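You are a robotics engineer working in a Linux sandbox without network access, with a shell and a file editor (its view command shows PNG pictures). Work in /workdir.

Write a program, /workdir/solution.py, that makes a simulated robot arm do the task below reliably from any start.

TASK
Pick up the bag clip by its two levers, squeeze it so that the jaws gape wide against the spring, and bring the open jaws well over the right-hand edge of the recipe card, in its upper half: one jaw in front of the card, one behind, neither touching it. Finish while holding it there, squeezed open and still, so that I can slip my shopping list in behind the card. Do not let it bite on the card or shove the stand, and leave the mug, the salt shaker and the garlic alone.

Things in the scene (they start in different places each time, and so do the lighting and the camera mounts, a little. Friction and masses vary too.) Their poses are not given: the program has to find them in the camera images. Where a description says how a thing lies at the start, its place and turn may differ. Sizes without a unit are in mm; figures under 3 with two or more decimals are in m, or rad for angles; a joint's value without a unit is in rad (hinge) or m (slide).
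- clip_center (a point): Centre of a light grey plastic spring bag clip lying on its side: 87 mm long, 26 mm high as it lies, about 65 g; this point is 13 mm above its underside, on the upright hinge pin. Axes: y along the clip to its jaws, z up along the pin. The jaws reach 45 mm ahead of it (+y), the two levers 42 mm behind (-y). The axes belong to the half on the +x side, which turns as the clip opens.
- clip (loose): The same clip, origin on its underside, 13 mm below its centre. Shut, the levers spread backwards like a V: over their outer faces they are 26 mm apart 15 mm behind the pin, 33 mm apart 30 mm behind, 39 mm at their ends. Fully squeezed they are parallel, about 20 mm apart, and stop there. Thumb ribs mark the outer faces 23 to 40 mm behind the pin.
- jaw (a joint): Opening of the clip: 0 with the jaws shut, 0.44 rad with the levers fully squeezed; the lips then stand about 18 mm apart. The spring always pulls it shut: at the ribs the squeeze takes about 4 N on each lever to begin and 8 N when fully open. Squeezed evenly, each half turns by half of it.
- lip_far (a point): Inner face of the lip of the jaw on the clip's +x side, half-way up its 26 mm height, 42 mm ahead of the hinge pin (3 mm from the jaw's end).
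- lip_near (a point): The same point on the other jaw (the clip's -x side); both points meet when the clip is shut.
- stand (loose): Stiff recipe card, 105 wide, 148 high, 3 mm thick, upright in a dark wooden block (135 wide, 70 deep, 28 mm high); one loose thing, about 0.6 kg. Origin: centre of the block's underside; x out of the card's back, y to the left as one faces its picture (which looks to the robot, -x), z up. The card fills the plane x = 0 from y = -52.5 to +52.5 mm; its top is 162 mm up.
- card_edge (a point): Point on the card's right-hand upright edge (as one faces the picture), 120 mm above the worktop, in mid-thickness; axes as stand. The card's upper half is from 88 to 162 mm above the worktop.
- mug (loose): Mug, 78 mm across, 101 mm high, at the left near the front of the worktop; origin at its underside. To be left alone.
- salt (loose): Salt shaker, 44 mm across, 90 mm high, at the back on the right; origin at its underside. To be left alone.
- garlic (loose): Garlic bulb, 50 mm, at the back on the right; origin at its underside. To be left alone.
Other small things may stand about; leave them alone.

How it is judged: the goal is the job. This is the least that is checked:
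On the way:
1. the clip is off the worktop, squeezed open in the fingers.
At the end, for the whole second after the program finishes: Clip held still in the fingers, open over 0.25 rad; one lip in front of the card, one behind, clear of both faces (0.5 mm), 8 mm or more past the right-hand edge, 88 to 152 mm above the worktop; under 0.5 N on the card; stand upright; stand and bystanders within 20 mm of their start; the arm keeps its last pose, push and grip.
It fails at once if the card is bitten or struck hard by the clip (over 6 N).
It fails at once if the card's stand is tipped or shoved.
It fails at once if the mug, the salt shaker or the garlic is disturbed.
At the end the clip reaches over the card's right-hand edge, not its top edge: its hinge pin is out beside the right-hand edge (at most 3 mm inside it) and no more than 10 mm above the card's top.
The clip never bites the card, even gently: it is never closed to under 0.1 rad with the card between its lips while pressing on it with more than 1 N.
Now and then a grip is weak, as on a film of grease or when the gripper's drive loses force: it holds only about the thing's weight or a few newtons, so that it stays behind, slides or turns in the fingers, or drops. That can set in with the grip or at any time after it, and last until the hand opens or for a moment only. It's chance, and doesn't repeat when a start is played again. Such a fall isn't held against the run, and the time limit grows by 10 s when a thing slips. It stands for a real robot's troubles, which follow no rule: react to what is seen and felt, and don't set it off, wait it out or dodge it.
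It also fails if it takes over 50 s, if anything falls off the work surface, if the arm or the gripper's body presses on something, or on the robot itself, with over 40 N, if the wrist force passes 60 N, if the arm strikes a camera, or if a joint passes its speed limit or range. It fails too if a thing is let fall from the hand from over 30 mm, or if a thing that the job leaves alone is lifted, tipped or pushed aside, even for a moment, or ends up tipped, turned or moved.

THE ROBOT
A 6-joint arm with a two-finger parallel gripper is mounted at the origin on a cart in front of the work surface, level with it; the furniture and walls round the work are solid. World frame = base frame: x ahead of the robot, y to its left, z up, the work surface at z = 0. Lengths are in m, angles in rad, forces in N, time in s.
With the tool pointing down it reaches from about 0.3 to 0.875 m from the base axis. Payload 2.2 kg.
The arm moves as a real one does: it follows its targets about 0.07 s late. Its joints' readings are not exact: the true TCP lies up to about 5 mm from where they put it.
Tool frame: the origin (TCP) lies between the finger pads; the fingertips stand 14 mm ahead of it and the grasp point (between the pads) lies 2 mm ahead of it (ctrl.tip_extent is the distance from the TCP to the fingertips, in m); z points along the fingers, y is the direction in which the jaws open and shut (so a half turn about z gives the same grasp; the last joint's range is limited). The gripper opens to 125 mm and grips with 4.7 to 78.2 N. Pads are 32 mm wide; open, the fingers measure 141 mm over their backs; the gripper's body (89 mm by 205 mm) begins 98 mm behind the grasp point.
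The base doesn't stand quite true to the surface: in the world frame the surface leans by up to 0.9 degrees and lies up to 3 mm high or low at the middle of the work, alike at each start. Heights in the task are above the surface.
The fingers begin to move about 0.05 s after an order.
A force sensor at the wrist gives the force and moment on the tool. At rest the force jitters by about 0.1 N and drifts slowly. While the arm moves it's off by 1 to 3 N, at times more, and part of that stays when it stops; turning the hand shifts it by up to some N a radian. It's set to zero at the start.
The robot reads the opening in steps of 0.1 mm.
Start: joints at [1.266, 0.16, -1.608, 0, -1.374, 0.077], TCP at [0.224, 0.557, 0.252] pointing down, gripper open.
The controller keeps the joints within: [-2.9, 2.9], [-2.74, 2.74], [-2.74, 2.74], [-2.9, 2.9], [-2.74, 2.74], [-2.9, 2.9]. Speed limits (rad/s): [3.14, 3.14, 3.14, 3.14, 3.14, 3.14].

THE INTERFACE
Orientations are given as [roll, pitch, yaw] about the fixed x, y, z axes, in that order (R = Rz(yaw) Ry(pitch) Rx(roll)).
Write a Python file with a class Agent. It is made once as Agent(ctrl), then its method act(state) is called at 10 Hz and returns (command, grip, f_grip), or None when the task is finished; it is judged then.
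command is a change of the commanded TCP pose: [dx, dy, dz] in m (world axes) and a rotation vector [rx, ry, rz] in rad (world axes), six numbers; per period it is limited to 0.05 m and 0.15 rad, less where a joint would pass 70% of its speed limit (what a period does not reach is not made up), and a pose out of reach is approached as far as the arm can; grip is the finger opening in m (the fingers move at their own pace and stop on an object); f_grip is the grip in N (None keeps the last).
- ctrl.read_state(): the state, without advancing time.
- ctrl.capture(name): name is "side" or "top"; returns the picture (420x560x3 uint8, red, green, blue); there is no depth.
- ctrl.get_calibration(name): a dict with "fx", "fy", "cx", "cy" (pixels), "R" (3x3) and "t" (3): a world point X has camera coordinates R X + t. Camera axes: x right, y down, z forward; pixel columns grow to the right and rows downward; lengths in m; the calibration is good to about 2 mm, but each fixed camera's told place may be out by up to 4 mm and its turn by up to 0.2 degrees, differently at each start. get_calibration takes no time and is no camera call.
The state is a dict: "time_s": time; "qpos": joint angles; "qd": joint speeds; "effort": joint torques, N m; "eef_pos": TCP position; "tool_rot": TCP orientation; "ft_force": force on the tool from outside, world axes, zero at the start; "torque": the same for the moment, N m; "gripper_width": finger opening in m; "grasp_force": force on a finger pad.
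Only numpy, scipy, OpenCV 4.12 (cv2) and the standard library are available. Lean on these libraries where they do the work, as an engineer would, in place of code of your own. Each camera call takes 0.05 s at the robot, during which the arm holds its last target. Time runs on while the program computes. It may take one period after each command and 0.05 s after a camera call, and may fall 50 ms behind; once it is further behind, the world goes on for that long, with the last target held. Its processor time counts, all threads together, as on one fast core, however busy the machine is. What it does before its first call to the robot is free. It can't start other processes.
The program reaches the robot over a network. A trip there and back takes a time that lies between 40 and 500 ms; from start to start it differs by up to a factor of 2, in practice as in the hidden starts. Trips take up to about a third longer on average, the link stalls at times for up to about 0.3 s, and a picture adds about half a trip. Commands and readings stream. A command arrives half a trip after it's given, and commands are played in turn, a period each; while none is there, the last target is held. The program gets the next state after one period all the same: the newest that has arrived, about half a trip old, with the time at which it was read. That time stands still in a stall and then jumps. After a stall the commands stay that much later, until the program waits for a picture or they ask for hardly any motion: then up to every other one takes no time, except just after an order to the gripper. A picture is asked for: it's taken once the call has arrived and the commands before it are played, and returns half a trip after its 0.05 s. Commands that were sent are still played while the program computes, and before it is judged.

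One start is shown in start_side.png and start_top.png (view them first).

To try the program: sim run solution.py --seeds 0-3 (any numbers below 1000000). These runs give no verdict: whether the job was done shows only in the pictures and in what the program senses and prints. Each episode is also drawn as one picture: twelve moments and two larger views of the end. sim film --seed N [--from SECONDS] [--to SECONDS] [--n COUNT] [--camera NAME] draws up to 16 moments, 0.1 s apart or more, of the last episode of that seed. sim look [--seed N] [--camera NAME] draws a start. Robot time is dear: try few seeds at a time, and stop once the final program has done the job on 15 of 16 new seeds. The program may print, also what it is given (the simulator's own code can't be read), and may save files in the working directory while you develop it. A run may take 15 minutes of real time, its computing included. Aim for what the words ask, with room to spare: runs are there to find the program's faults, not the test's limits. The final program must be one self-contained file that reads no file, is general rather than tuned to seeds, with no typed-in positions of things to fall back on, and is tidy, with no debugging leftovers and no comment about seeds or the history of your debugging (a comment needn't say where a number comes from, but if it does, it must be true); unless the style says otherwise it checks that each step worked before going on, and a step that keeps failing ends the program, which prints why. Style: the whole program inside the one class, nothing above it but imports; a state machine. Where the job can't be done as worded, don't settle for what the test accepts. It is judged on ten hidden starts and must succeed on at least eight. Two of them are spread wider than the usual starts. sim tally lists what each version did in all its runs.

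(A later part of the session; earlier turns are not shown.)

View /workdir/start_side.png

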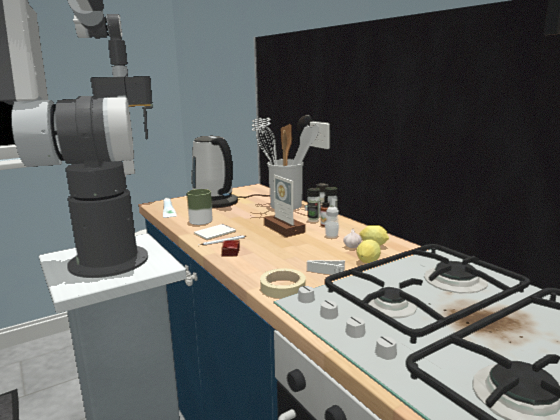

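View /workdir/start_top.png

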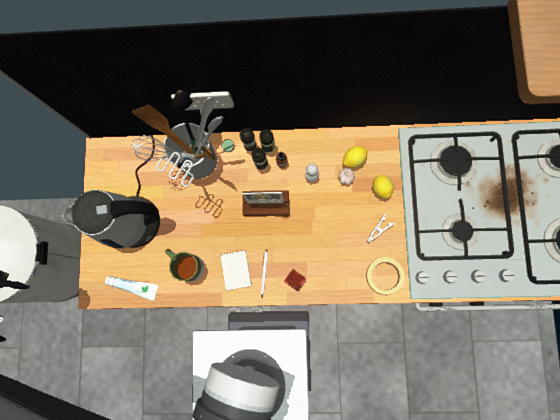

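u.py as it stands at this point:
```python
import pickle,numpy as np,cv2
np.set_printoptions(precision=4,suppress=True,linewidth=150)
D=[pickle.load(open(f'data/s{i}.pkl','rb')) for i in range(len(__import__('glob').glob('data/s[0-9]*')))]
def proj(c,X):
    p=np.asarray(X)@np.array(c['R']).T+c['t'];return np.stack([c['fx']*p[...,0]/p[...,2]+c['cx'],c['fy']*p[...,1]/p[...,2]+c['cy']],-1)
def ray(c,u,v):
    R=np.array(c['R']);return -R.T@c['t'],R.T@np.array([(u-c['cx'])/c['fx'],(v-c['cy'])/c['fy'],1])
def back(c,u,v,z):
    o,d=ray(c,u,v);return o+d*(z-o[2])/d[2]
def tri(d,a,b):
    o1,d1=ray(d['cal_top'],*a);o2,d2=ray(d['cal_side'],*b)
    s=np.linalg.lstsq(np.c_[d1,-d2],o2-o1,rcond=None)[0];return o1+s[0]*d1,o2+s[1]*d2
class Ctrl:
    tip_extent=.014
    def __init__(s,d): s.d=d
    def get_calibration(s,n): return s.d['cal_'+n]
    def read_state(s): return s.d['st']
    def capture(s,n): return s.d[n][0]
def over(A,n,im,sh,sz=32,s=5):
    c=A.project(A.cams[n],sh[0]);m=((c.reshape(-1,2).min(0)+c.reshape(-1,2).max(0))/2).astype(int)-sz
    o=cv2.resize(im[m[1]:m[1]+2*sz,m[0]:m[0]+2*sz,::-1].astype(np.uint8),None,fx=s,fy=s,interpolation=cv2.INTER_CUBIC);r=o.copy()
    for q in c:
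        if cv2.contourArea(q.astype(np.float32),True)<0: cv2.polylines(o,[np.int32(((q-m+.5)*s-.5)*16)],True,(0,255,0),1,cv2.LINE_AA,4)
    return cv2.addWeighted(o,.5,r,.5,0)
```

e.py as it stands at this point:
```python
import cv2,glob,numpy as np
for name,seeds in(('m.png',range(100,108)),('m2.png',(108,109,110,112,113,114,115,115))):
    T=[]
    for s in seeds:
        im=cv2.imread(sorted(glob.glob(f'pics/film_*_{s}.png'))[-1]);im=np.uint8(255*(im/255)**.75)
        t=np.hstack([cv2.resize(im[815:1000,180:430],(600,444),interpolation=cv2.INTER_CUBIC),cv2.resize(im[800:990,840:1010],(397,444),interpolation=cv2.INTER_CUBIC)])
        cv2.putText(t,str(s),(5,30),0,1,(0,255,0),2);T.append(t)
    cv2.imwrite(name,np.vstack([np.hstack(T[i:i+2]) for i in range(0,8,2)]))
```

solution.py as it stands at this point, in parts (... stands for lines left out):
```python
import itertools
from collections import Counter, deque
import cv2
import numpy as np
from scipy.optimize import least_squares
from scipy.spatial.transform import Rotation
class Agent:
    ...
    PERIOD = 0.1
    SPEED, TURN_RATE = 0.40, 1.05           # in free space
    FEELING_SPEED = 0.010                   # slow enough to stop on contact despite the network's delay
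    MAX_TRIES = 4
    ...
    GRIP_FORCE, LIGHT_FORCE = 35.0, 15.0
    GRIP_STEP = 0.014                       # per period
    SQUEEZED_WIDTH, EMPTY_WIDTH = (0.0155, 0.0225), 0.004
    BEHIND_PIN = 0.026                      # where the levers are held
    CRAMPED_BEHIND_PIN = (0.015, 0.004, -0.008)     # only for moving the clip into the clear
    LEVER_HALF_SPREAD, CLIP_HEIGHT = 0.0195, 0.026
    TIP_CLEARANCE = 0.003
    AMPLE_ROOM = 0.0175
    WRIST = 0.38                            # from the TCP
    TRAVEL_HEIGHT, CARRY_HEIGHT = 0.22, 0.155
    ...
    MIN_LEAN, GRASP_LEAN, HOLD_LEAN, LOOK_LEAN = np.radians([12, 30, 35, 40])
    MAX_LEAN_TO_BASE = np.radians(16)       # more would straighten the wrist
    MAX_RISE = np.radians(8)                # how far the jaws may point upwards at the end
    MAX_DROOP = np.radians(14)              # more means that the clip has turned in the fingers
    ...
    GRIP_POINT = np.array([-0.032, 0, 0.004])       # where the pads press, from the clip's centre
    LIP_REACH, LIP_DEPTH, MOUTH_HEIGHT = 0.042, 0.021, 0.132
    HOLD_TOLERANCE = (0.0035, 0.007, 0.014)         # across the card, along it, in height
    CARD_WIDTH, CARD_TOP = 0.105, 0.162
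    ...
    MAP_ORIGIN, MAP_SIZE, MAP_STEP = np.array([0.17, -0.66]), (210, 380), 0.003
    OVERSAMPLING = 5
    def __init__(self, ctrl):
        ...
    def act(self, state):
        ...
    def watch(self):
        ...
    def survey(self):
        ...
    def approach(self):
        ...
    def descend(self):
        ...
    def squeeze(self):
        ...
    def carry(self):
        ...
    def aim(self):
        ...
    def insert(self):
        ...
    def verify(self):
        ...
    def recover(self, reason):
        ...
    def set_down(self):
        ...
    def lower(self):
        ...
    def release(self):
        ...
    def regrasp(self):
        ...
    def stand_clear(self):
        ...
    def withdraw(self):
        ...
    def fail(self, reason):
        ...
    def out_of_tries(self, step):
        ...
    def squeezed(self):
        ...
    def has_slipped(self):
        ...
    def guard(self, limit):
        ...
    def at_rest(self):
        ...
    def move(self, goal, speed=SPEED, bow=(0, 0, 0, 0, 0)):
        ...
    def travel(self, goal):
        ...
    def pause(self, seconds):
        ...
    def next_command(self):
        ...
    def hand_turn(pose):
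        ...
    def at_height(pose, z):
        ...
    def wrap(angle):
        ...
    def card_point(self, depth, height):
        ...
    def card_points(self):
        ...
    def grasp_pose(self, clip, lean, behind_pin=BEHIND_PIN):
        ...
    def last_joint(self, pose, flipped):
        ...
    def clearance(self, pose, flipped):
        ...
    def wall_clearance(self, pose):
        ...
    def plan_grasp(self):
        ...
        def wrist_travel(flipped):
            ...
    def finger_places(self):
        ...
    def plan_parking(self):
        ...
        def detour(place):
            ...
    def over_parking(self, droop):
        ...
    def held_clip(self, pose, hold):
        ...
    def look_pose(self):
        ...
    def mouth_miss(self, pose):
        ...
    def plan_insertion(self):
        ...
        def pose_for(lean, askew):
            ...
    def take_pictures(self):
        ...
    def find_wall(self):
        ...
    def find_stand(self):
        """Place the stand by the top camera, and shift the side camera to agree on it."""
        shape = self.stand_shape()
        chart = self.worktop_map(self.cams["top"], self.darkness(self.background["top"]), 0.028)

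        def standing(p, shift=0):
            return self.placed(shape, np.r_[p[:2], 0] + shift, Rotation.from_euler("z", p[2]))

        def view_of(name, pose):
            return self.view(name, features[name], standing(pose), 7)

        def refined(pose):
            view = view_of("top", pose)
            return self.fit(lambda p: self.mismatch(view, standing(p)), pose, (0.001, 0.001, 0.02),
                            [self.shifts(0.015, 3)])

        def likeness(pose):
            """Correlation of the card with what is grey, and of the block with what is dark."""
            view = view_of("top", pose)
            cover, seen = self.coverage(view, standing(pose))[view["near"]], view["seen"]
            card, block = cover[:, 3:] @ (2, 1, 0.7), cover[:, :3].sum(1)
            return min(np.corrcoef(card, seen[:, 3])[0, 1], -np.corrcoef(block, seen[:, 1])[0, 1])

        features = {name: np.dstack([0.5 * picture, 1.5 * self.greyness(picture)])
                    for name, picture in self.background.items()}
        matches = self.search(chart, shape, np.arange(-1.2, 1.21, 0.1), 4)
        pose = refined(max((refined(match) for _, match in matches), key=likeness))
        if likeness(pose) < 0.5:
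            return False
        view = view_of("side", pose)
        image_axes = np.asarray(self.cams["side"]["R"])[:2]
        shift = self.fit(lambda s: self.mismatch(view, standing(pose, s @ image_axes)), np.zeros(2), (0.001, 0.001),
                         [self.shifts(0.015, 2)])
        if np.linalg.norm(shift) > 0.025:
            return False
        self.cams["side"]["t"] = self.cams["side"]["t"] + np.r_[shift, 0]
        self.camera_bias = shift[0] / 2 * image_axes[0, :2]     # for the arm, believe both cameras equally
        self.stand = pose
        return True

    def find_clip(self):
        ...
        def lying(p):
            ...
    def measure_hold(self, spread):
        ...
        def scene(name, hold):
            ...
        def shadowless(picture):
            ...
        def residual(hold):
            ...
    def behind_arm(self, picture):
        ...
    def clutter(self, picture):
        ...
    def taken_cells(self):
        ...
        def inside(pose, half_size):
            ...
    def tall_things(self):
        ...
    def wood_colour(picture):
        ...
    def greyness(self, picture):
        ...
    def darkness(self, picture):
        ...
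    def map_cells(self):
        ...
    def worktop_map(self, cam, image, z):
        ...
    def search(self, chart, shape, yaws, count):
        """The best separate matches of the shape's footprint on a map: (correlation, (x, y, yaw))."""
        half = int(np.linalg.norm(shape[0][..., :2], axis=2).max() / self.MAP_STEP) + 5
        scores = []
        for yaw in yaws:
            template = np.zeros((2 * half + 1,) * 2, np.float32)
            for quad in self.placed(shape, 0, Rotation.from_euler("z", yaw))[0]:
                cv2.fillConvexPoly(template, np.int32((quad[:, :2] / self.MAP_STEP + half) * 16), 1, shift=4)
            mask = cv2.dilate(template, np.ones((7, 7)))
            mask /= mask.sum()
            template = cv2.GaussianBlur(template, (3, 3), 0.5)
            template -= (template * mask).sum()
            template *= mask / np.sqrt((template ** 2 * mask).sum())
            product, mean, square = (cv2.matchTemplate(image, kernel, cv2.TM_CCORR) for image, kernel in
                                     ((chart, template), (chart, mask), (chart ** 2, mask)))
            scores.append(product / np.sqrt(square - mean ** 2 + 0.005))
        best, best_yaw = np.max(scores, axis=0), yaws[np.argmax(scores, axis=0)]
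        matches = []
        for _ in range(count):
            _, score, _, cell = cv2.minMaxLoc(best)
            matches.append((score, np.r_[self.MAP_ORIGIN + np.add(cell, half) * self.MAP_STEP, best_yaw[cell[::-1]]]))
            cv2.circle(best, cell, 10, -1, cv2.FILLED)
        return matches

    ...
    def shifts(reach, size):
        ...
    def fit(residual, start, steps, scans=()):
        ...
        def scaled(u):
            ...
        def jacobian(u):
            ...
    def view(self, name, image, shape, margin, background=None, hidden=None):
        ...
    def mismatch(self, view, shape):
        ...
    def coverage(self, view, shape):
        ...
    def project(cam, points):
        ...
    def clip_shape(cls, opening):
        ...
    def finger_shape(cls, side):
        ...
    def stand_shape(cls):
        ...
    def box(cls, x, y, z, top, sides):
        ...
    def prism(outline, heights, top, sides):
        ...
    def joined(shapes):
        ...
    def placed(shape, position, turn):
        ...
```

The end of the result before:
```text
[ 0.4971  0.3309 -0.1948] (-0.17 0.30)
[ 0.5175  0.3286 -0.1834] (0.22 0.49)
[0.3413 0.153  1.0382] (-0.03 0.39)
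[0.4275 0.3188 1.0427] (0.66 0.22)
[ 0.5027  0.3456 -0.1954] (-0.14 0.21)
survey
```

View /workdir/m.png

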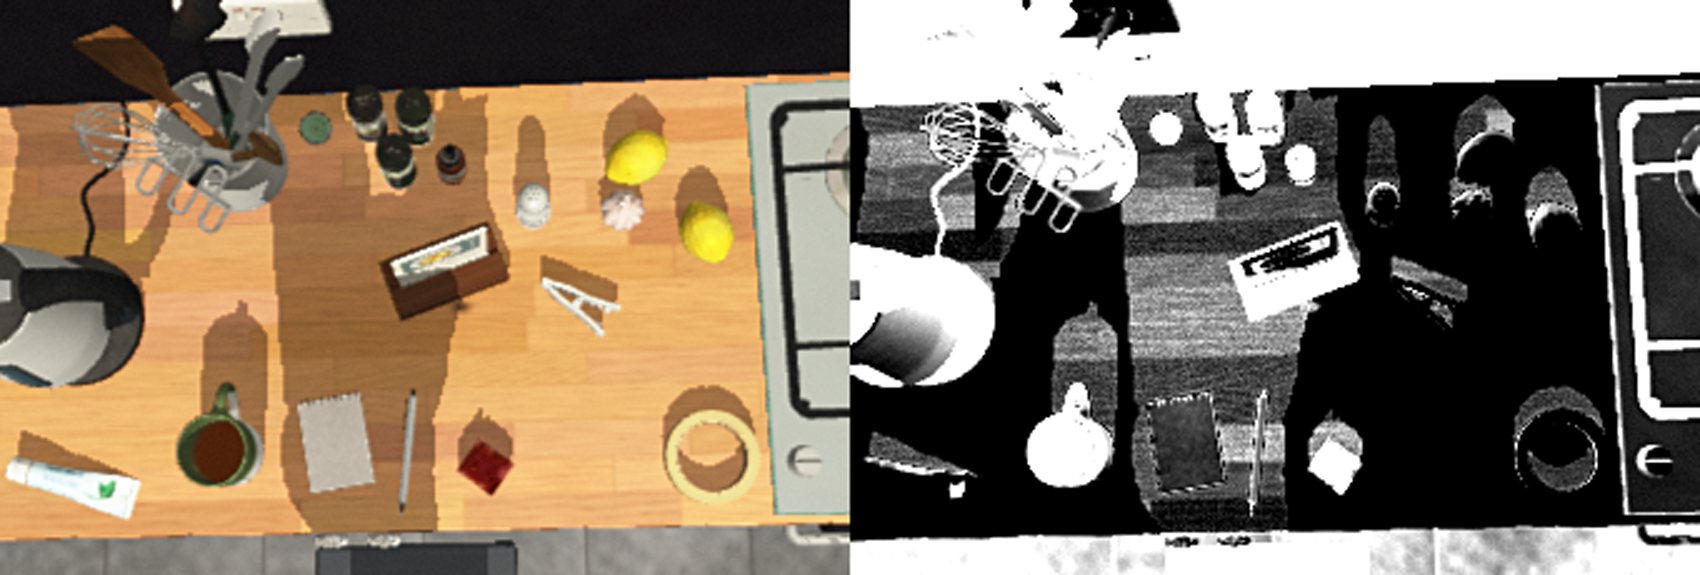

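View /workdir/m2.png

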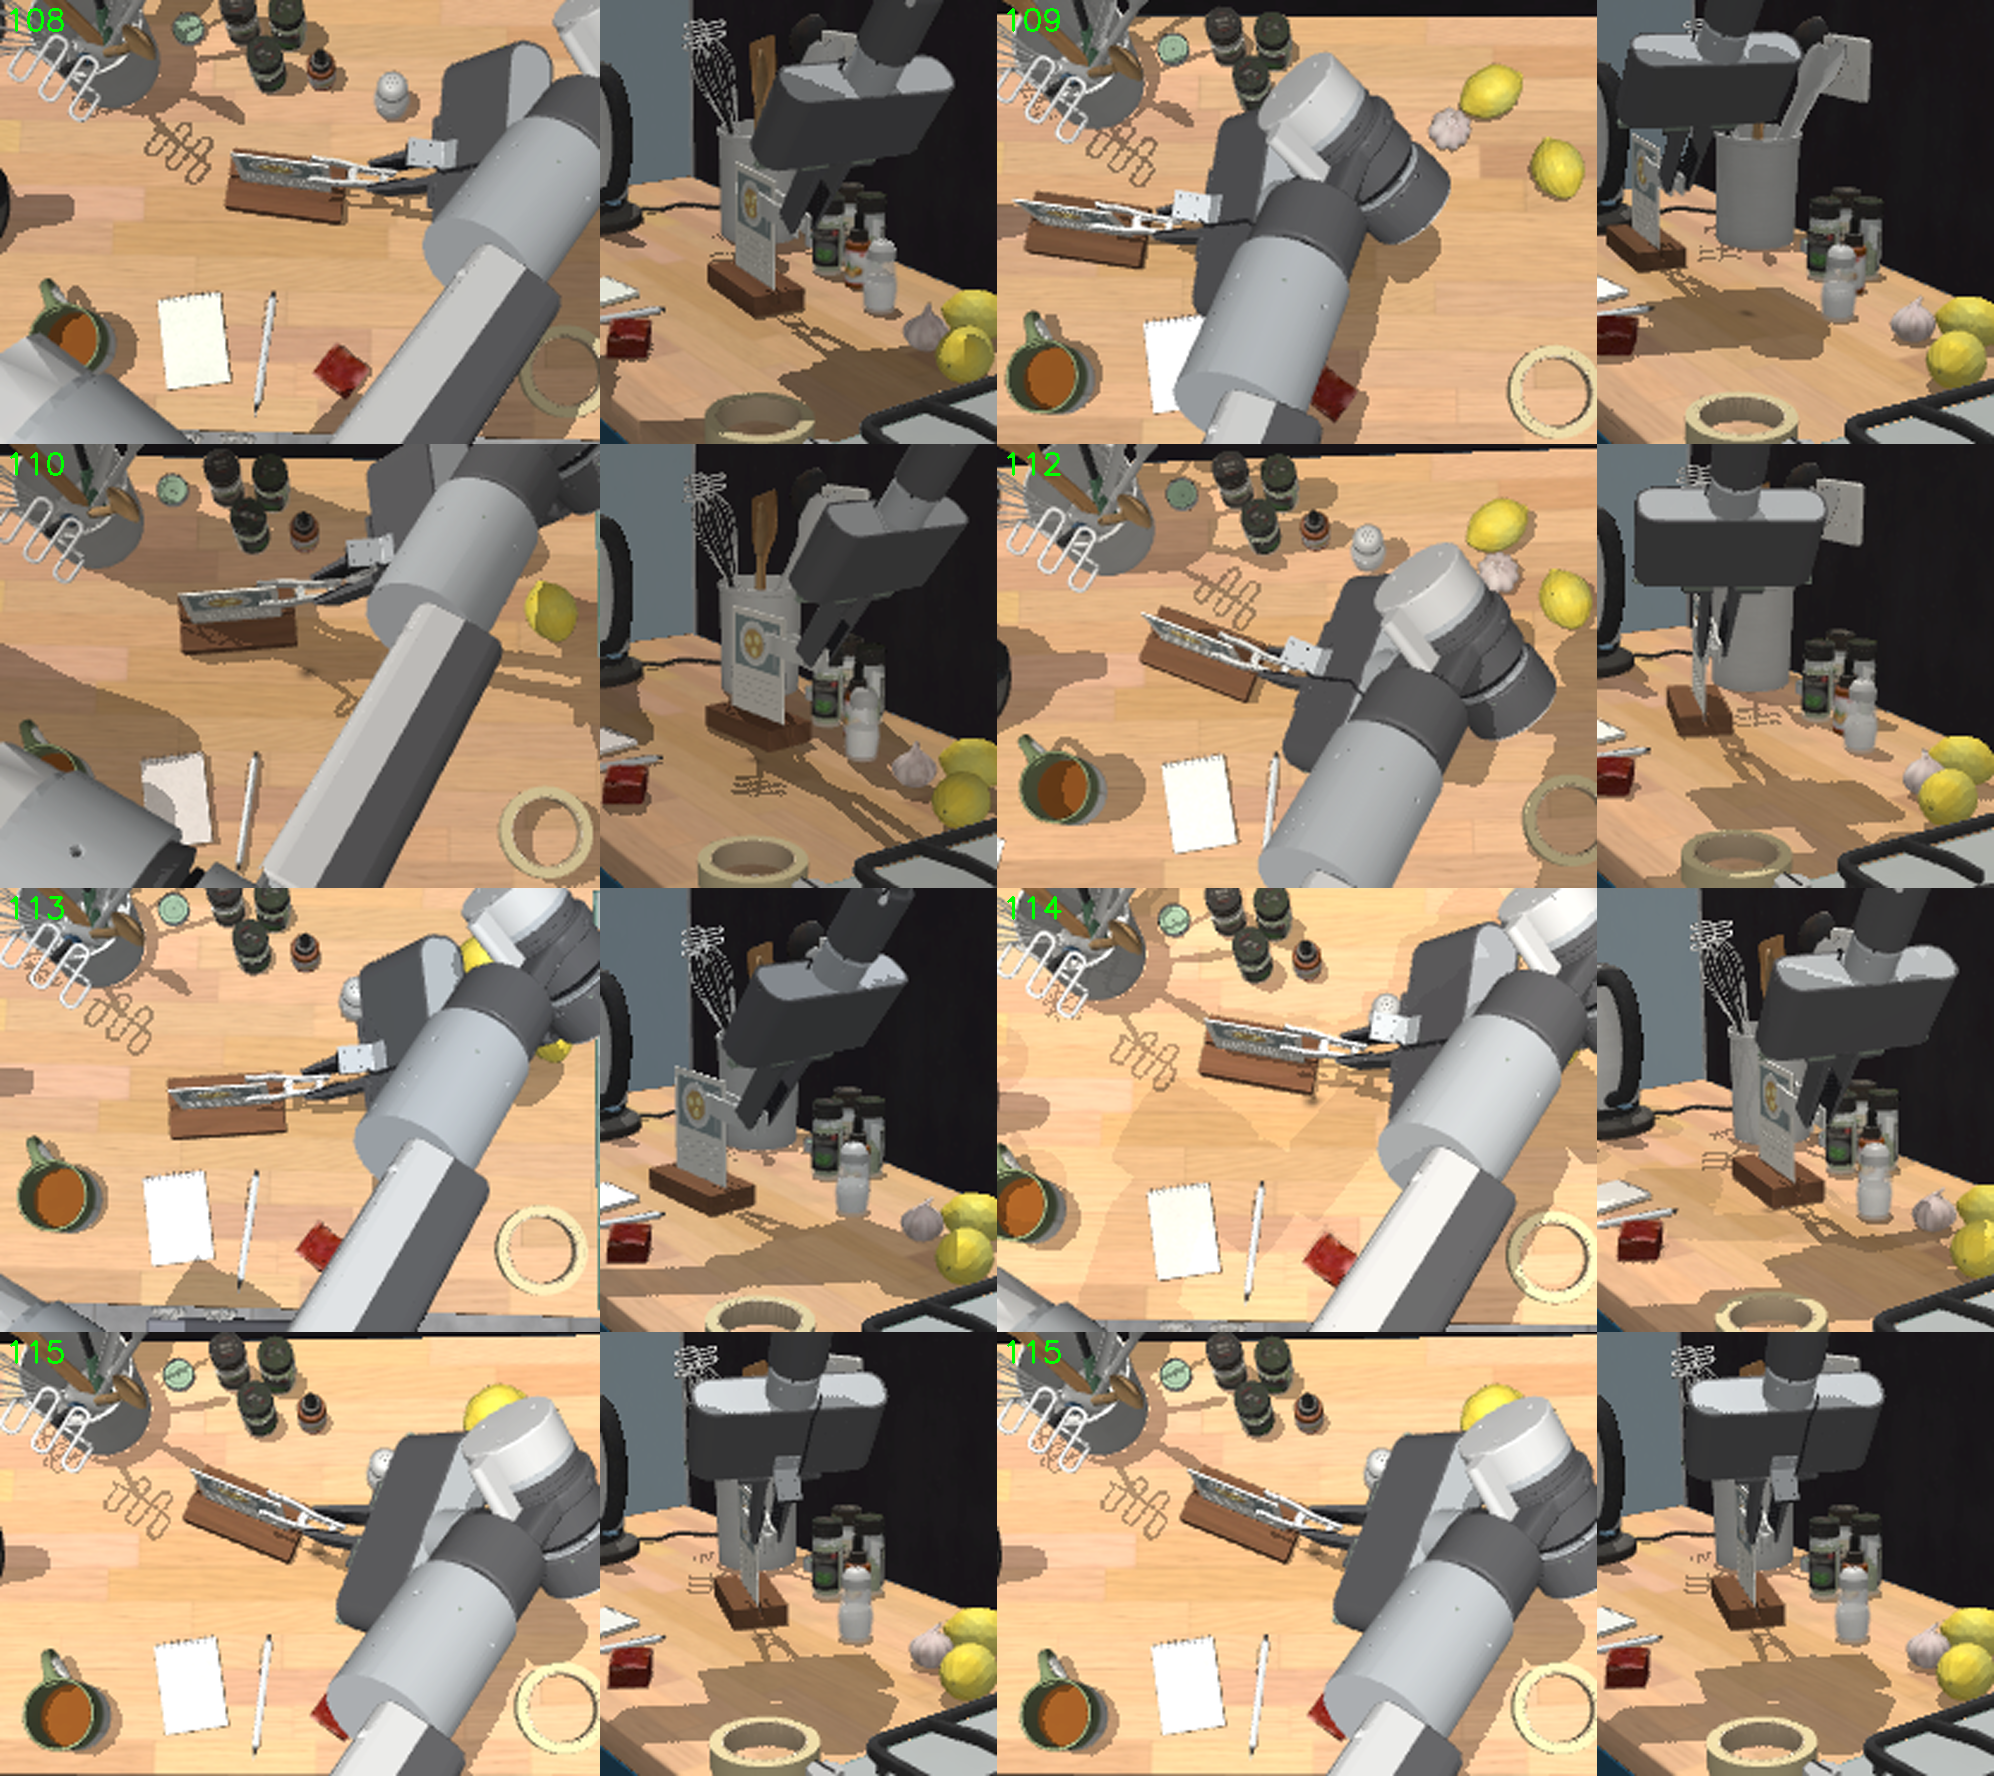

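```bash
cd /workdir; python3 - <<'E'
s=open('solution.py').read()
def rep(a,b):
    global s
    assert s.count(a)==1,a
    s=s.replace(a,b)
rep('''self.darkness(self.background["top"]), 0.028)
''','''self.darkness(self.background["top"]) ** 3, 0.028)
        chart = cv2.morphologyEx(chart, cv2.MORPH_CLOSE, np.ones((1, 13)))      # across a brightly lit card
''')
rep('''            return min(np.corrcoef(card, seen[:, 3])[0, 1], -np.corrcoef(block, seen[:, 1])[0, 1])''','''            beside = card < 0.1
            return min(np.corrcoef(card, seen[:, 3])[0, 1], -np.corrcoef(block[beside], seen[beside, 1])[0, 1])''')
rep('''        matches = self.search(chart, shape, np.arange(-1.2, 1.21, 0.1), 4)
        pose = refined(max((refined(match) for _, match in matches), key=likeness))
        if likeness(pose) < 0.5:''','''        candidates = []
        for _, match in self.search(chart, shape, np.arange(-1.2, 1.21, 0.1), 12):
            candidates.append(refined(match))
            if likeness(candidates[-1]) > 0.75:
                break
        pose = refined(max(candidates, key=likeness))
        if likeness(pose) < 0.6:''')
rep("cv2.circle(best, cell, 10,","cv2.circle(best, cell, 13,")
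open('solution.py','w').write(s)
E
python3 - <<'E'
from u import *
src=open('solution.py').read().replace("            if likeness(candidates[-1]) > 0.75:","            print('%.2f/%.2f'%(_,likeness(candidates[-1])),end=' ')\n            if len(candidates)>6:")
exec(src)
for i,d in enumerate(D):
    A=Agent(Ctrl(d));print(i,A.survey(),A.approach(),A.stand)
E
```

```text
0.93/0.93 0.61/-0.19 0.52/0.28 0.52/0.28 0.51/0.93 0.50/0.13 0.48/-0.05 0 approach descend [ 0.5178 -0.0613 -0.3893]
0.83/0.89 0.56/0.17 0.52/-0.30 0.52/0.24 0.51/0.11 0.50/0.24 0.46/0.20 1 approach descend [0.5026 0.1504 0.3603]
0.82/0.91 0.63/-0.17 0.55/0.04 0.50/0.22 0.50/-0.05 0.49/0.12 0.49/0.88 2 approach descend [ 0.4621  0.0044 -0.3264]
0.95/0.95 0.50/0.94 0.50/0.95 0.48/-0.01 0.46/-0.12 0.46/0.00 0.46/0.06 3 approach descend [ 0.4861 -0.0313 -0.3174]
0.93/0.85 0.54/0.27 0.53/-0.18 0.53/-0.45 0.52/0.40 0.50/0.85 0.48/0.85 4 approach descend [ 0.4935 -0.0341 -0.3398]
0.93/0.84 0.58/-0.34 0.56/0.37 0.51/-0.06 0.49/0.84 0.49/0.21 0.48/0.84 5 approach descend [0.4842 0.0563 0.2946]
0.93/0.88 0.59/-0.27 0.52/0.30 0.50/0.20 0.49/0.20 0.47/0.05 0.46/0.04 6 approach descend [0.4752 0.0875 0.0222]
0.91/0.85 0.56/0.38 0.53/0.02 0.51/-0.08 0.50/0.86 0.47/0.85 0.46/0.14 7 approach descend [ 0.4589  0.0896 -0.2176]
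0.91/0.87 0.53/0.37 0.52/-0.21 0.50/-0.28 0.50/0.24 0.49/0.08 0.48/0.87 8 approach descend [0.4867 0.0109 0.2294]
0.82/0.88 0.64/-0.35 0.49/0.33 0.48/0.29 0.47/0.88 0.46/0.20 0.46/-0.08 9 approach descend [ 0.5435  0.01   -0.2535]
0.93/0.92 0.58/-0.24 0.55/0.22 0.51/-0.13 0.50/0.92 0.49/0.19 0.48/0.92 10 approach descend [ 0.4653  0.0678 -0.1416]
0.59/0.78 0.55/-0.31 0.53/-0.17 0.51/-0.33 0.50/0.06 0.50/-0.00 0.48/0.12 11 approach descend [ 0.4706 -0.083   0.0747]
0.89/0.70 0.56/-0.09 0.55/-0.28 0.52/0.44 0.51/0.70 0.49/-0.10 0.48/-0.24 12 approach descend [ 0.5387 -0.004  -0.315 ]
0.92/0.81 0.64/-0.14 0.51/0.81 0.51/-0.15 0.50/0.30 0.50/-0.32 0.49/-0.01 13 approach descend [ 0.4746 -0.1237  0.0916]
0.83/0.77 0.60/-0.09 0.53/-0.34 0.51/0.27 0.50/0.34 0.47/0.31 0.47/-0.12 14 approach descend [ 0.5054 -0.1761 -0.1022]
0.92/0.85 0.51/0.38 0.50/-0.37 0.50/-0.09 0.50/0.85 0.47/0.22 0.45/0.17 15 approach descend [ 0.5068  0.0052 -0.0244]
0.94/0.86 0.56/-0.32 0.52/0.38 0.52/0.28 0.51/0.86 0.50/0.19 0.50/0.85 16 approach descend [ 0.4575  0.0054 -0.0704]
0.88/0.76 0.62/-0.26 0.55/0.43 0.54/0.34 0.51/0.34 0.47/0.13 0.46/-0.04 17 approach descend [ 0.5306 -0.0397  0.1752]
0.94/0.96 0.55/0.36 0.53/-0.08 0.50/-0.29 0.50/-0.07 0.49/0.96 0.48/-0.05 18 approach descend [ 0.4651 -0.0506  0.1695]
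0.88/0.89 0.51/0.43 0.50/-0.39 0.50/0.16 0.48/-0.10 0.47/0.10 0.46/0.89 19 approach descend [ 0.5151 -0.1344 -0.1393]
0.88/0.81 0.57/-0.17 0.57/0.10 0.55/-0.14 0.53/-0.03 0.52/0.20 0.46/0.81 20 approach descend [ 0.51   -0.0969  0.3287]
```

```bash
cd /workdir; sed -i 's/likeness(pose) < 0.6:/likeness(pose) < 0.55:/' solution.py; for s in 111 200-207; do sim run solution.py --seeds $s | grep -v -e drawn -e printed; done
```

```text
seed 111: ran (18.54 s, 1.17 s of it while the program computed)
  peaks (forces smoothed over 0.04 s; joint_speed as a share of its limit): {'wrist_N': 5.83, 'joint_speed': 0.27}
    Holding the jaws 19 mm over the card's edge, 133 mm up and 0.2 mm off centre (seen from above)
1 run
seed 200: ran (22.09 s, 1.34 s of it while the program computed)
  peaks (forces smoothed over 0.04 s; joint_speed as a share of its limit): {'wrist_N': 2.67, 'joint_speed': 0.31}
    Holding the jaws 22 mm over the card's edge, 133 mm up and 0.1 mm off centre (seen from above)
seed 201: ran (18.61 s, 1.04 s of it while the program computed)
  peaks (forces smoothed over 0.04 s; joint_speed as a share of its limit): {'wrist_N': 2.05, 'joint_speed': 0.3}
    Holding the jaws 20 mm over the card's edge, 133 mm up and 1.0 mm off centre (seen from above)
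seed 202: ran (18.63 s, 1.07 s of it while the program computed)
  peaks (forces smoothed over 0.04 s; joint_speed as a share of its limit): {'wrist_N': 2.03, 'joint_speed': 0.31}
    Holding the jaws 19 mm over the card's edge, 132 mm up and 0.6 mm off centre (seen from above)
seed 203: ran (21.18 s, 2.53 s of it while the program computed)
  peaks (forces smoothed over 0.04 s; joint_speed as a share of its limit): {'wrist_N': 9.03, 'joint_speed': 0.32}
    Holding the jaws 20 mm over the card's edge, 132 mm up and 1.3 mm off centre (seen from above)
seed 204: ran (18.41 s, 1.38 s of it while the program computed)
  peaks (forces smoothed over 0.04 s; joint_speed as a share of its limit): {'wrist_N': 1.99, 'joint_speed': 0.3}
    Holding the jaws 21 mm over the card's edge, 133 mm up and 1.7 mm off centre (seen from above)
seed 205: ran (20.14 s, 1.35 s of it while the program computed)
  peaks (forces smoothed over 0.04 s; joint_speed as a share of its limit): {'wrist_N': 11.07, 'joint_speed': 0.27}
    Holding the jaws 20 mm over the card's edge, 133 mm up and 0.7 mm off centre (seen from above)
seed 206: ran (21.19 s, 1.16 s of it while the program computed)
  peaks (forces smoothed over 0.04 s; joint_speed as a share of its limit): {'wrist_N': 2.45, 'joint_speed': 0.27}
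    Holding the jaws 19 mm over the card's edge, 132 mm up and 0.6 mm off centre (seen from above)
seed 207: ran (20.17 s, 1.5 s of it while the program computed)
  peaks (forces smoothed over 0.04 s; joint_speed as a share of its limit): {'wrist_N': 2.31, 'joint_speed': 0.28}
    Holding the jaws 18 mm over the card's edge, 132 mm up and 0.3 mm off centre (seen from above)
8 run
```

```bash
cd /workdir; sim run solution.py --seeds 208-215 | grep -v -e drawn -e printed; sed -i 's/range(100,108)/range(200,208)/; s/(108,109,110,112,113,114,115,115)/range(208,216)/' e.py; rm m.png m2.png; python3 e.py; sim tally | tail -8
```

View /workdir/m.png

View /workdir/m2.png

```text
seed 208: ran (25.9 s, 1.09 s of it while the program computed)
  peaks (forces smoothed over 0.04 s; joint_speed as a share of its limit): {'wrist_N': 5.21, 'joint_speed': 0.42}
    Holding the jaws 19 mm over the card's edge, 132 mm up and 0.5 mm off centre (seen from above)
seed 209: ran (28.02 s, 0.97 s of it while the program computed)
  peaks (forces smoothed over 0.04 s; joint_speed as a share of its limit): {'wrist_N': 2.19, 'joint_speed': 0.34}
    Holding the jaws 20 mm over the card's edge, 134 mm up and 0.2 mm off centre (seen from above)
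seed 210: ran (20.17 s, 0.88 s of it while the program computed)
  peaks (forces smoothed over 0.04 s; joint_speed as a share of its limit): {'wrist_N': 3.34, 'joint_speed': 0.4}
    Holding the jaws 18 mm over the card's edge, 133 mm up and 0.3 mm off centre (seen from above)
seed 211: ran (20.21 s, 0.83 s of it while the program computed)
  peaks (forces smoothed over 0.04 s; joint_speed as a share of its limit): {'wrist_N': 8.39, 'joint_speed': 0.3}
    Holding the jaws 18 mm over the card's edge, 132 mm up and 0.8 mm off centre (seen from above)
seed 212: ran (18.92 s, 1.04 s of it while the program computed)
  peaks (forces smoothed over 0.04 s; joint_speed as a share of its limit): {'wrist_N': 2.13, 'joint_speed': 0.27}
    Holding the jaws 20 mm over the card's edge, 134 mm up and 0.6 mm off centre (seen from above)
seed 213: ran (21.46 s, 1.25 s of it while the program computed)
  peaks (forces smoothed over 0.04 s; joint_speed as a share of its limit): {'wrist_N': 2.57, 'joint_speed': 0.37}
    Holding the jaws 21 mm over the card's edge, 133 mm up and 0.3 mm off centre (seen from above)
seed 214: ran (27.92 s, 0.97 s of it while the program computed)
  peaks (forces smoothed over 0.04 s; joint_speed as a share of its limit): {'wrist_N': 2.51, 'joint_speed': 0.33}
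    Holding the jaws 18 mm over the card's edge, 133 mm up and 0.9 mm off centre (seen from above)
seed 215: ran (21.0 s, 1.42 s of it while the program computed)
  peaks (forces smoothed over 0.04 s; joint_speed as a share of its limit): {'wrist_N': 3.91, 'joint_speed': 0.45}
    Holding the jaws 19 mm over the card's edge, 132 mm up and 0.7 mm off centre (seen from above)
8 run
version 6, probe.py: 2 runs, on seeds 23,111; peak wrist force 0 N, highest fall 0 mm, largest shift of a thing to be left alone 0 mm
version 7, dbg.py: 4 runs, on seeds 20-21,23,25; peak wrist force 10 N, highest fall 0 mm, largest shift of a thing to be left alone 0 mm
version 8, exp.py: 1 runs, on seeds 4; peak wrist force 9 N, highest fall 0 mm, largest shift of a thing to be left alone 0 mm
version 9, exp.py: 1 runs, on seeds 5; peak wrist force 5 N, highest fall 0 mm, largest shift of a thing to be left alone 0 mm
version 10, exp.py: 1 runs, on seeds 8; peak wrist force 7 N, highest fall 0 mm, largest shift of a thing to be left alone 0 mm
version 11, exp.py: 1 runs, on seeds 10; peak wrist force 2 N, highest fall 59 mm, largest shift of a thing to be left alone 0 mm
version 12, solution.py: 16 runs, on seeds 100-115; peak wrist force 10 N, highest fall 0 mm, largest shift of a thing to be left alone 0 mm
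version 13, solution.py as it stands: 17 runs, on seeds 111,200-215; peak wrist force 11 N, highest fall 0 mm, largest shift of a thing to be left alone 0 mm
```

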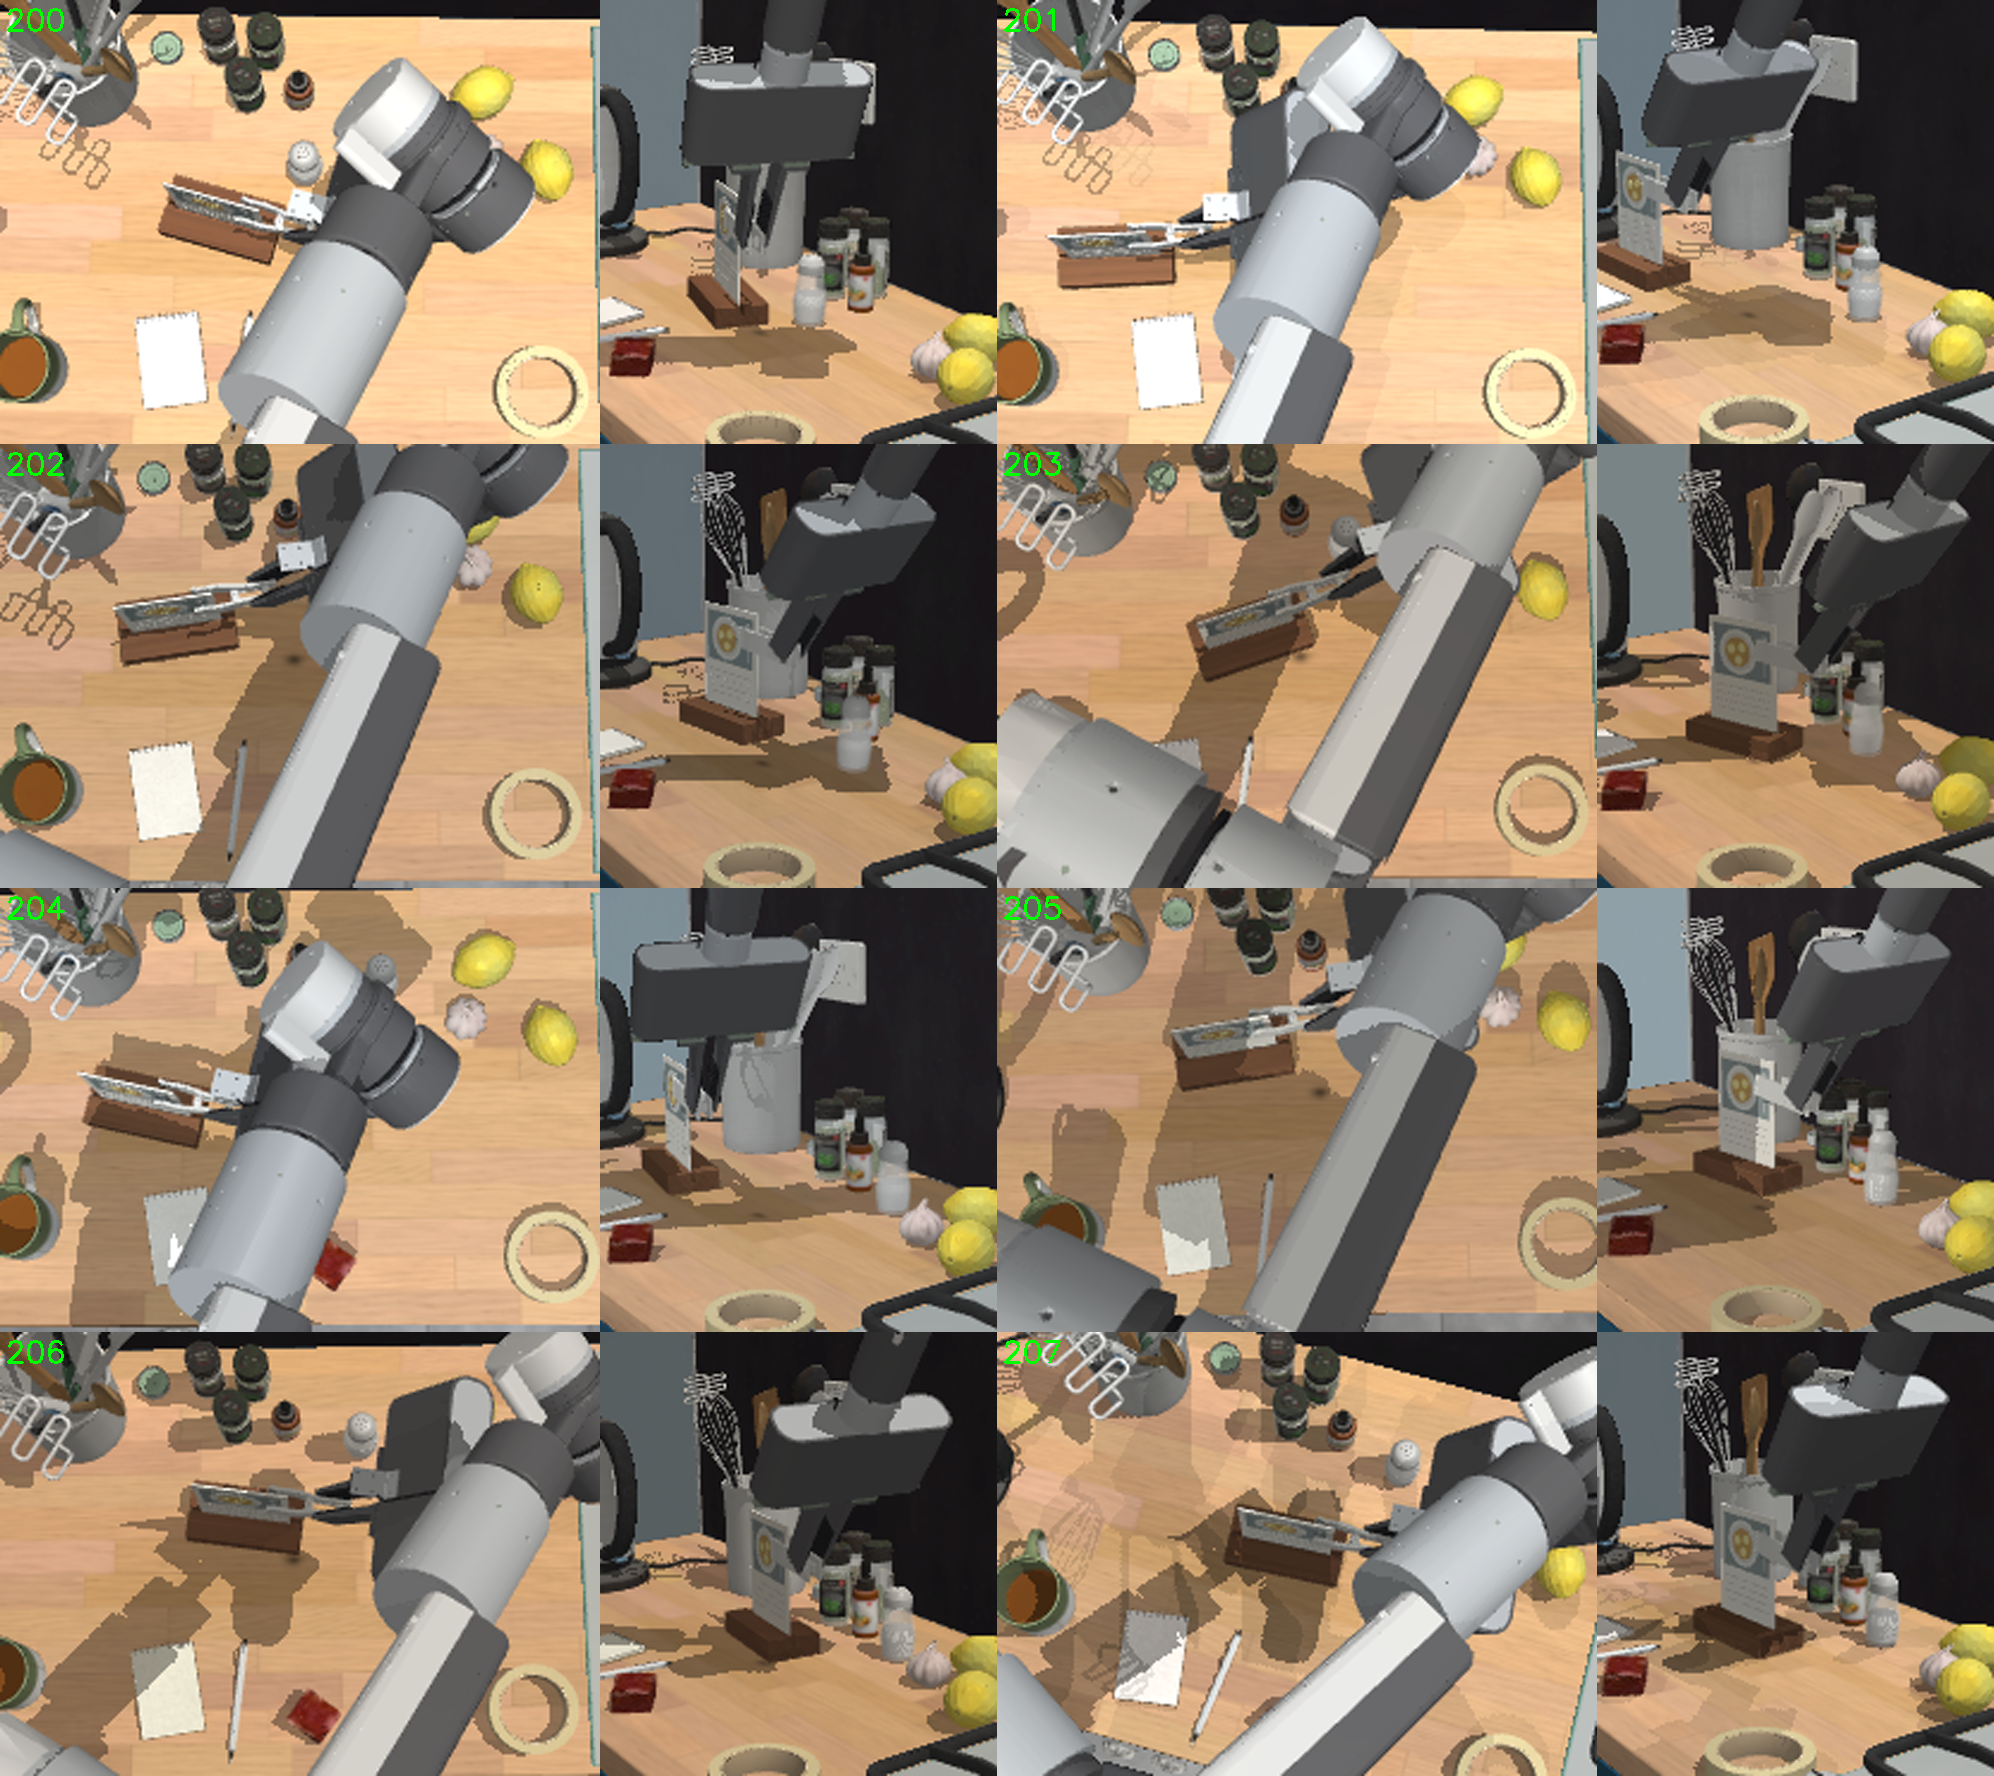

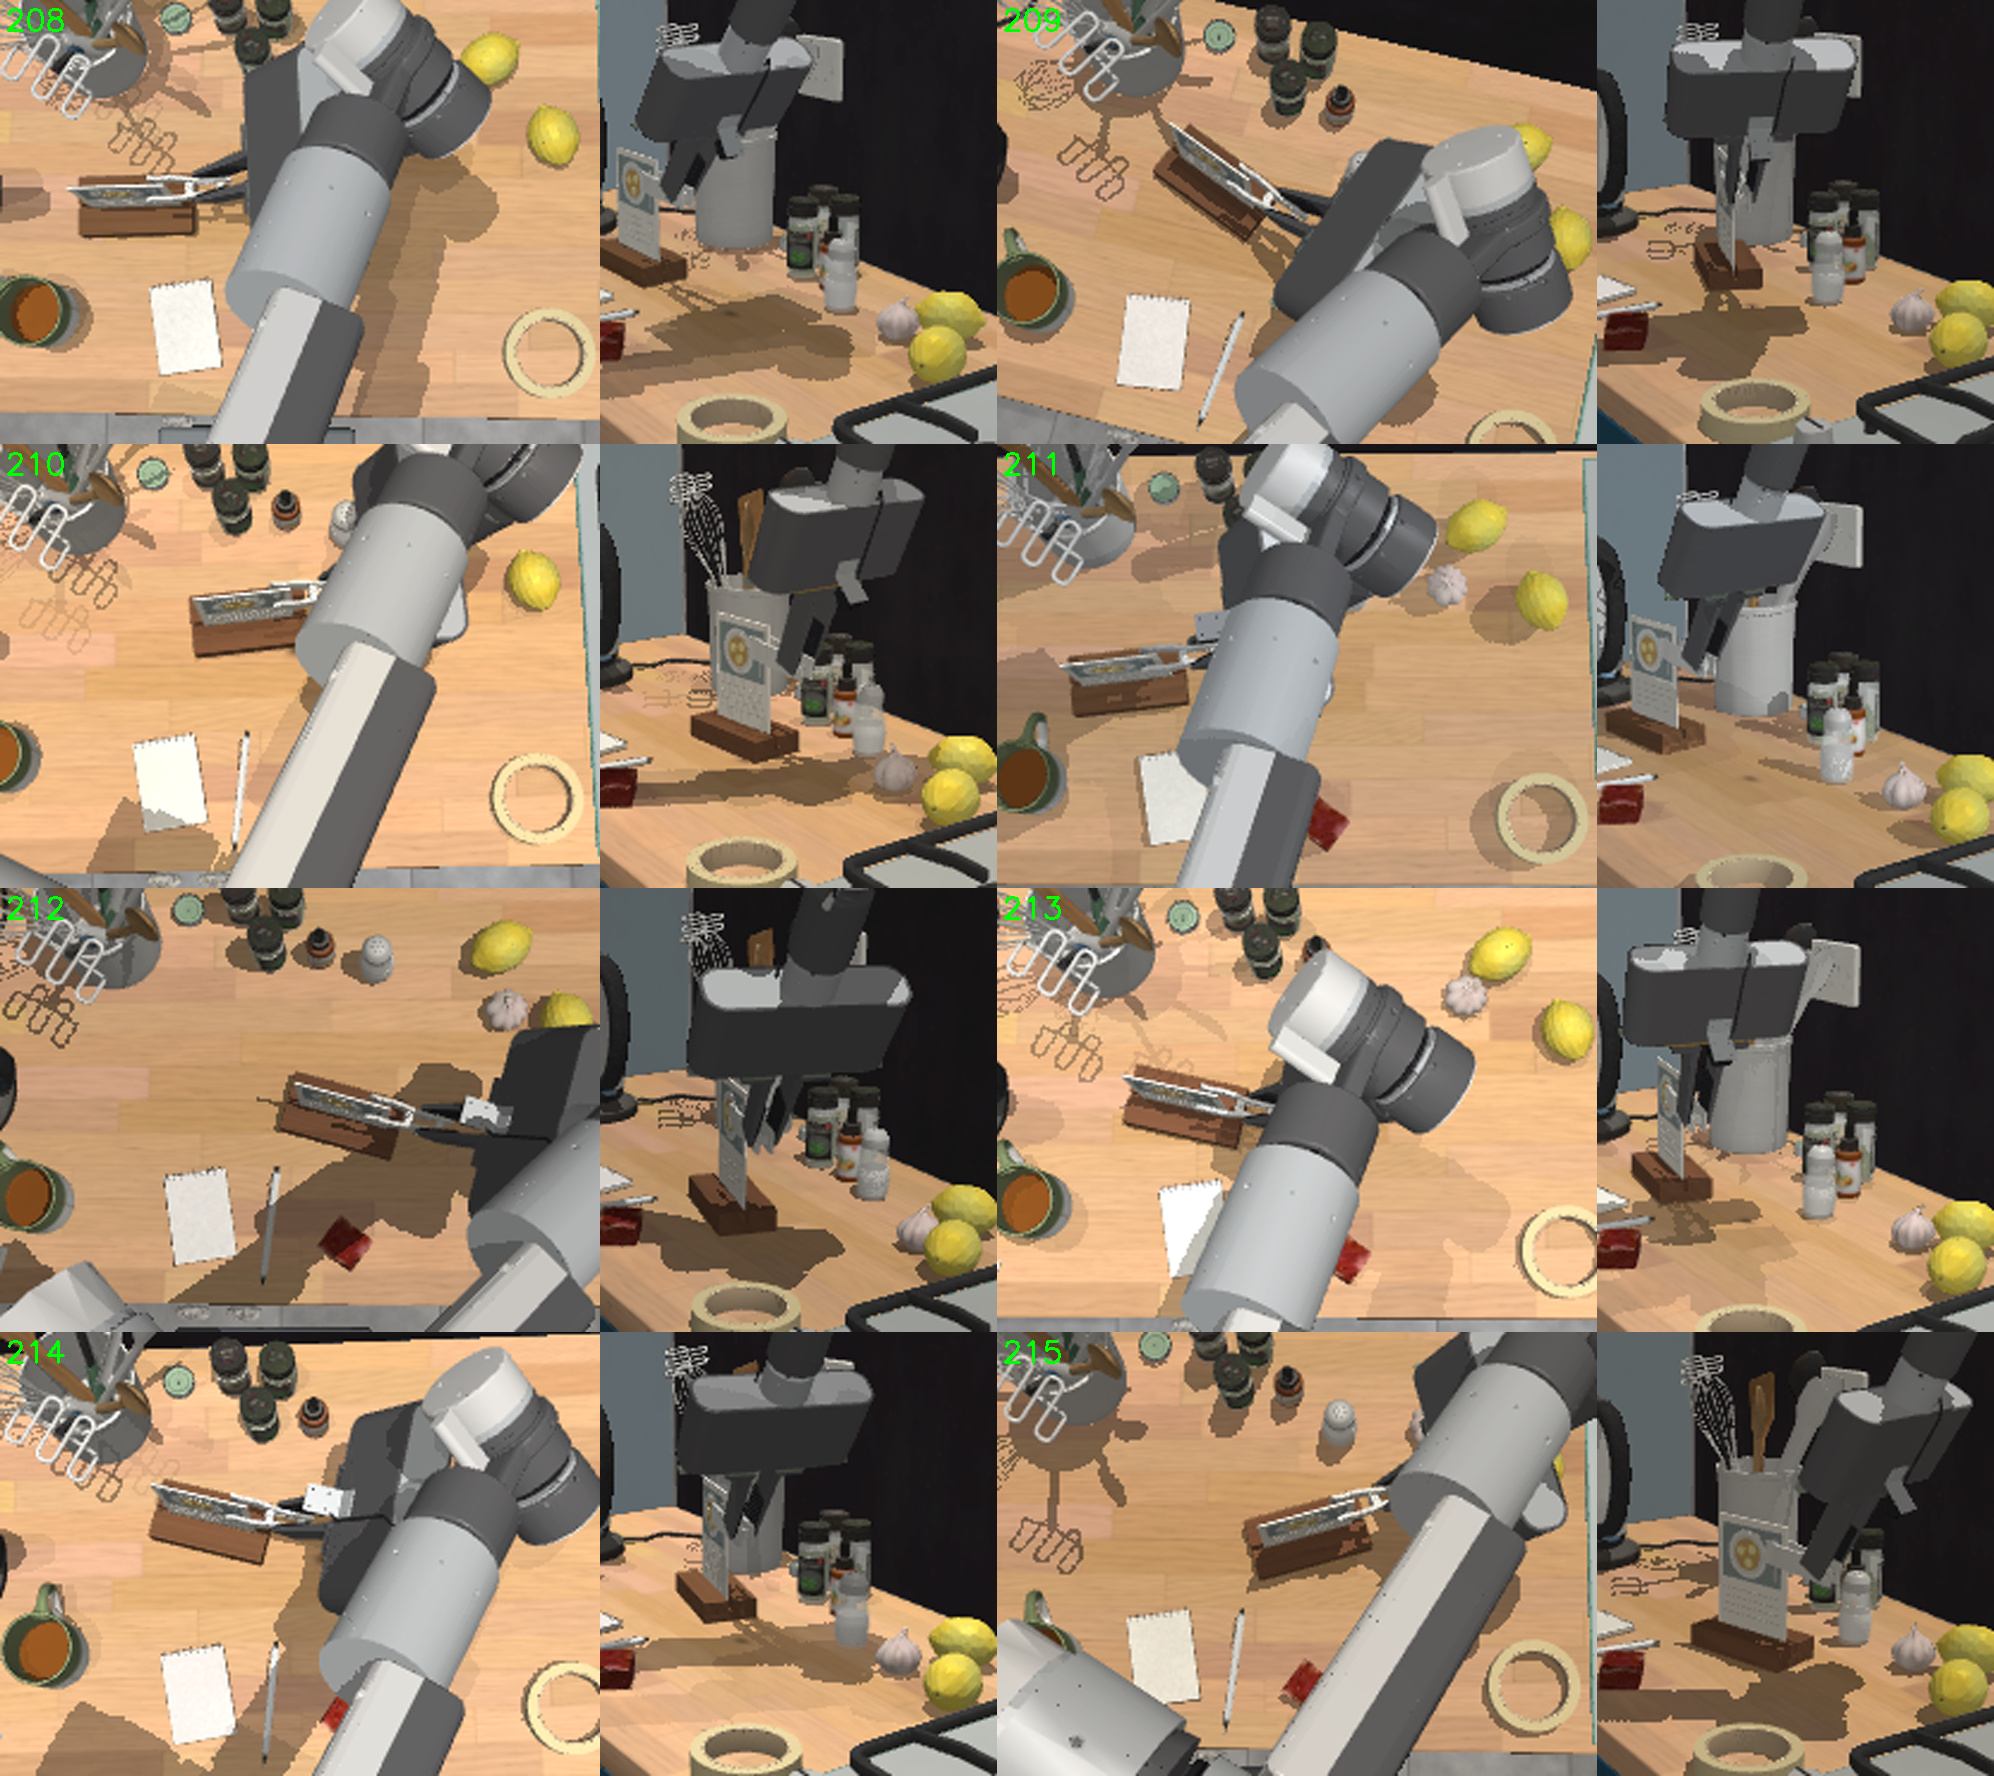

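```bash
cd /workdir; sim tally; mkdir dev; for f in *.py m.png m2.png data; do [ $f = solution.py ] || mv $f dev/; done; rm -rf __pycache__; ls; grep -n -i -e seed -e pickle -e 'open(' solution.py; grep -n '^[^ ]' solution.py
```

```text
versions 1-1: 12 runs
version 2, exp.py: 4 runs, on seeds 0-1,9,11; peak wrist force 15 N, highest fall 0 mm, largest shift of a thing to be left alone 0 mm
version 3, exp.py: 3 runs, on seeds 1-2,9; peak wrist force 4 N, highest fall 0 mm, largest shift of a thing to be left alone 4 mm
version 4, dbg.py: 1 runs, on seeds 11; peak wrist force 2 N, highest fall 0 mm, largest shift of a thing to be left alone 0 mm
version 5, dbg.py: 8 runs, on seeds 20-27; peak wrist force 10 N, highest fall 0 mm, largest shift of a thing to be left alone 0 mm
version 6, probe.py: 2 runs, on seeds 23,111; peak wrist force 0 N, highest fall 0 mm, largest shift of a thing to be left alone 0 mm
version 7, dbg.py: 4 runs, on seeds 20-21,23,25; peak wrist force 10 N, highest fall 0 mm, largest shift of a thing to be left alone 0 mm
version 8, exp.py: 1 runs, on seeds 4; peak wrist force 9 N, highest fall 0 mm, largest shift of a thing to be left alone 0 mm
version 9, exp.py: 1 runs, on seeds 5; peak wrist force 5 N, highest fall 0 mm, largest shift of a thing to be left alone 0 mm
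version 10, exp.py: 1 runs, on seeds 8; peak wrist force 7 N, highest fall 0 mm, largest shift of a thing to be left alone 0 mm
version 11, exp.py: 1 runs, on seeds 10; peak wrist force 2 N, highest fall 59 mm, largest shift of a thing to be left alone 0 mm
version 12, solution.py: 16 runs, on seeds 100-115; peak wrist force 10 N, highest fall 0 mm, largest shift of a thing to be left alone 0 mm
version 13, solution.py as it stands: 17 runs, on seeds 111,200-215; peak wrist force 11 N, highest fall 0 mm, largest shift of a thing to be left alone 0 mm
dev
m_side.png
m_top.png
pics
solution.py
start_side.png
start_top.png
1:import itertools
2:from collections import Counter, deque
4:import cv2
5:import numpy as np
6:from scipy.optimize import least_squares
7:from scipy.spatial.transform import Rotation
10:class Agent:
```

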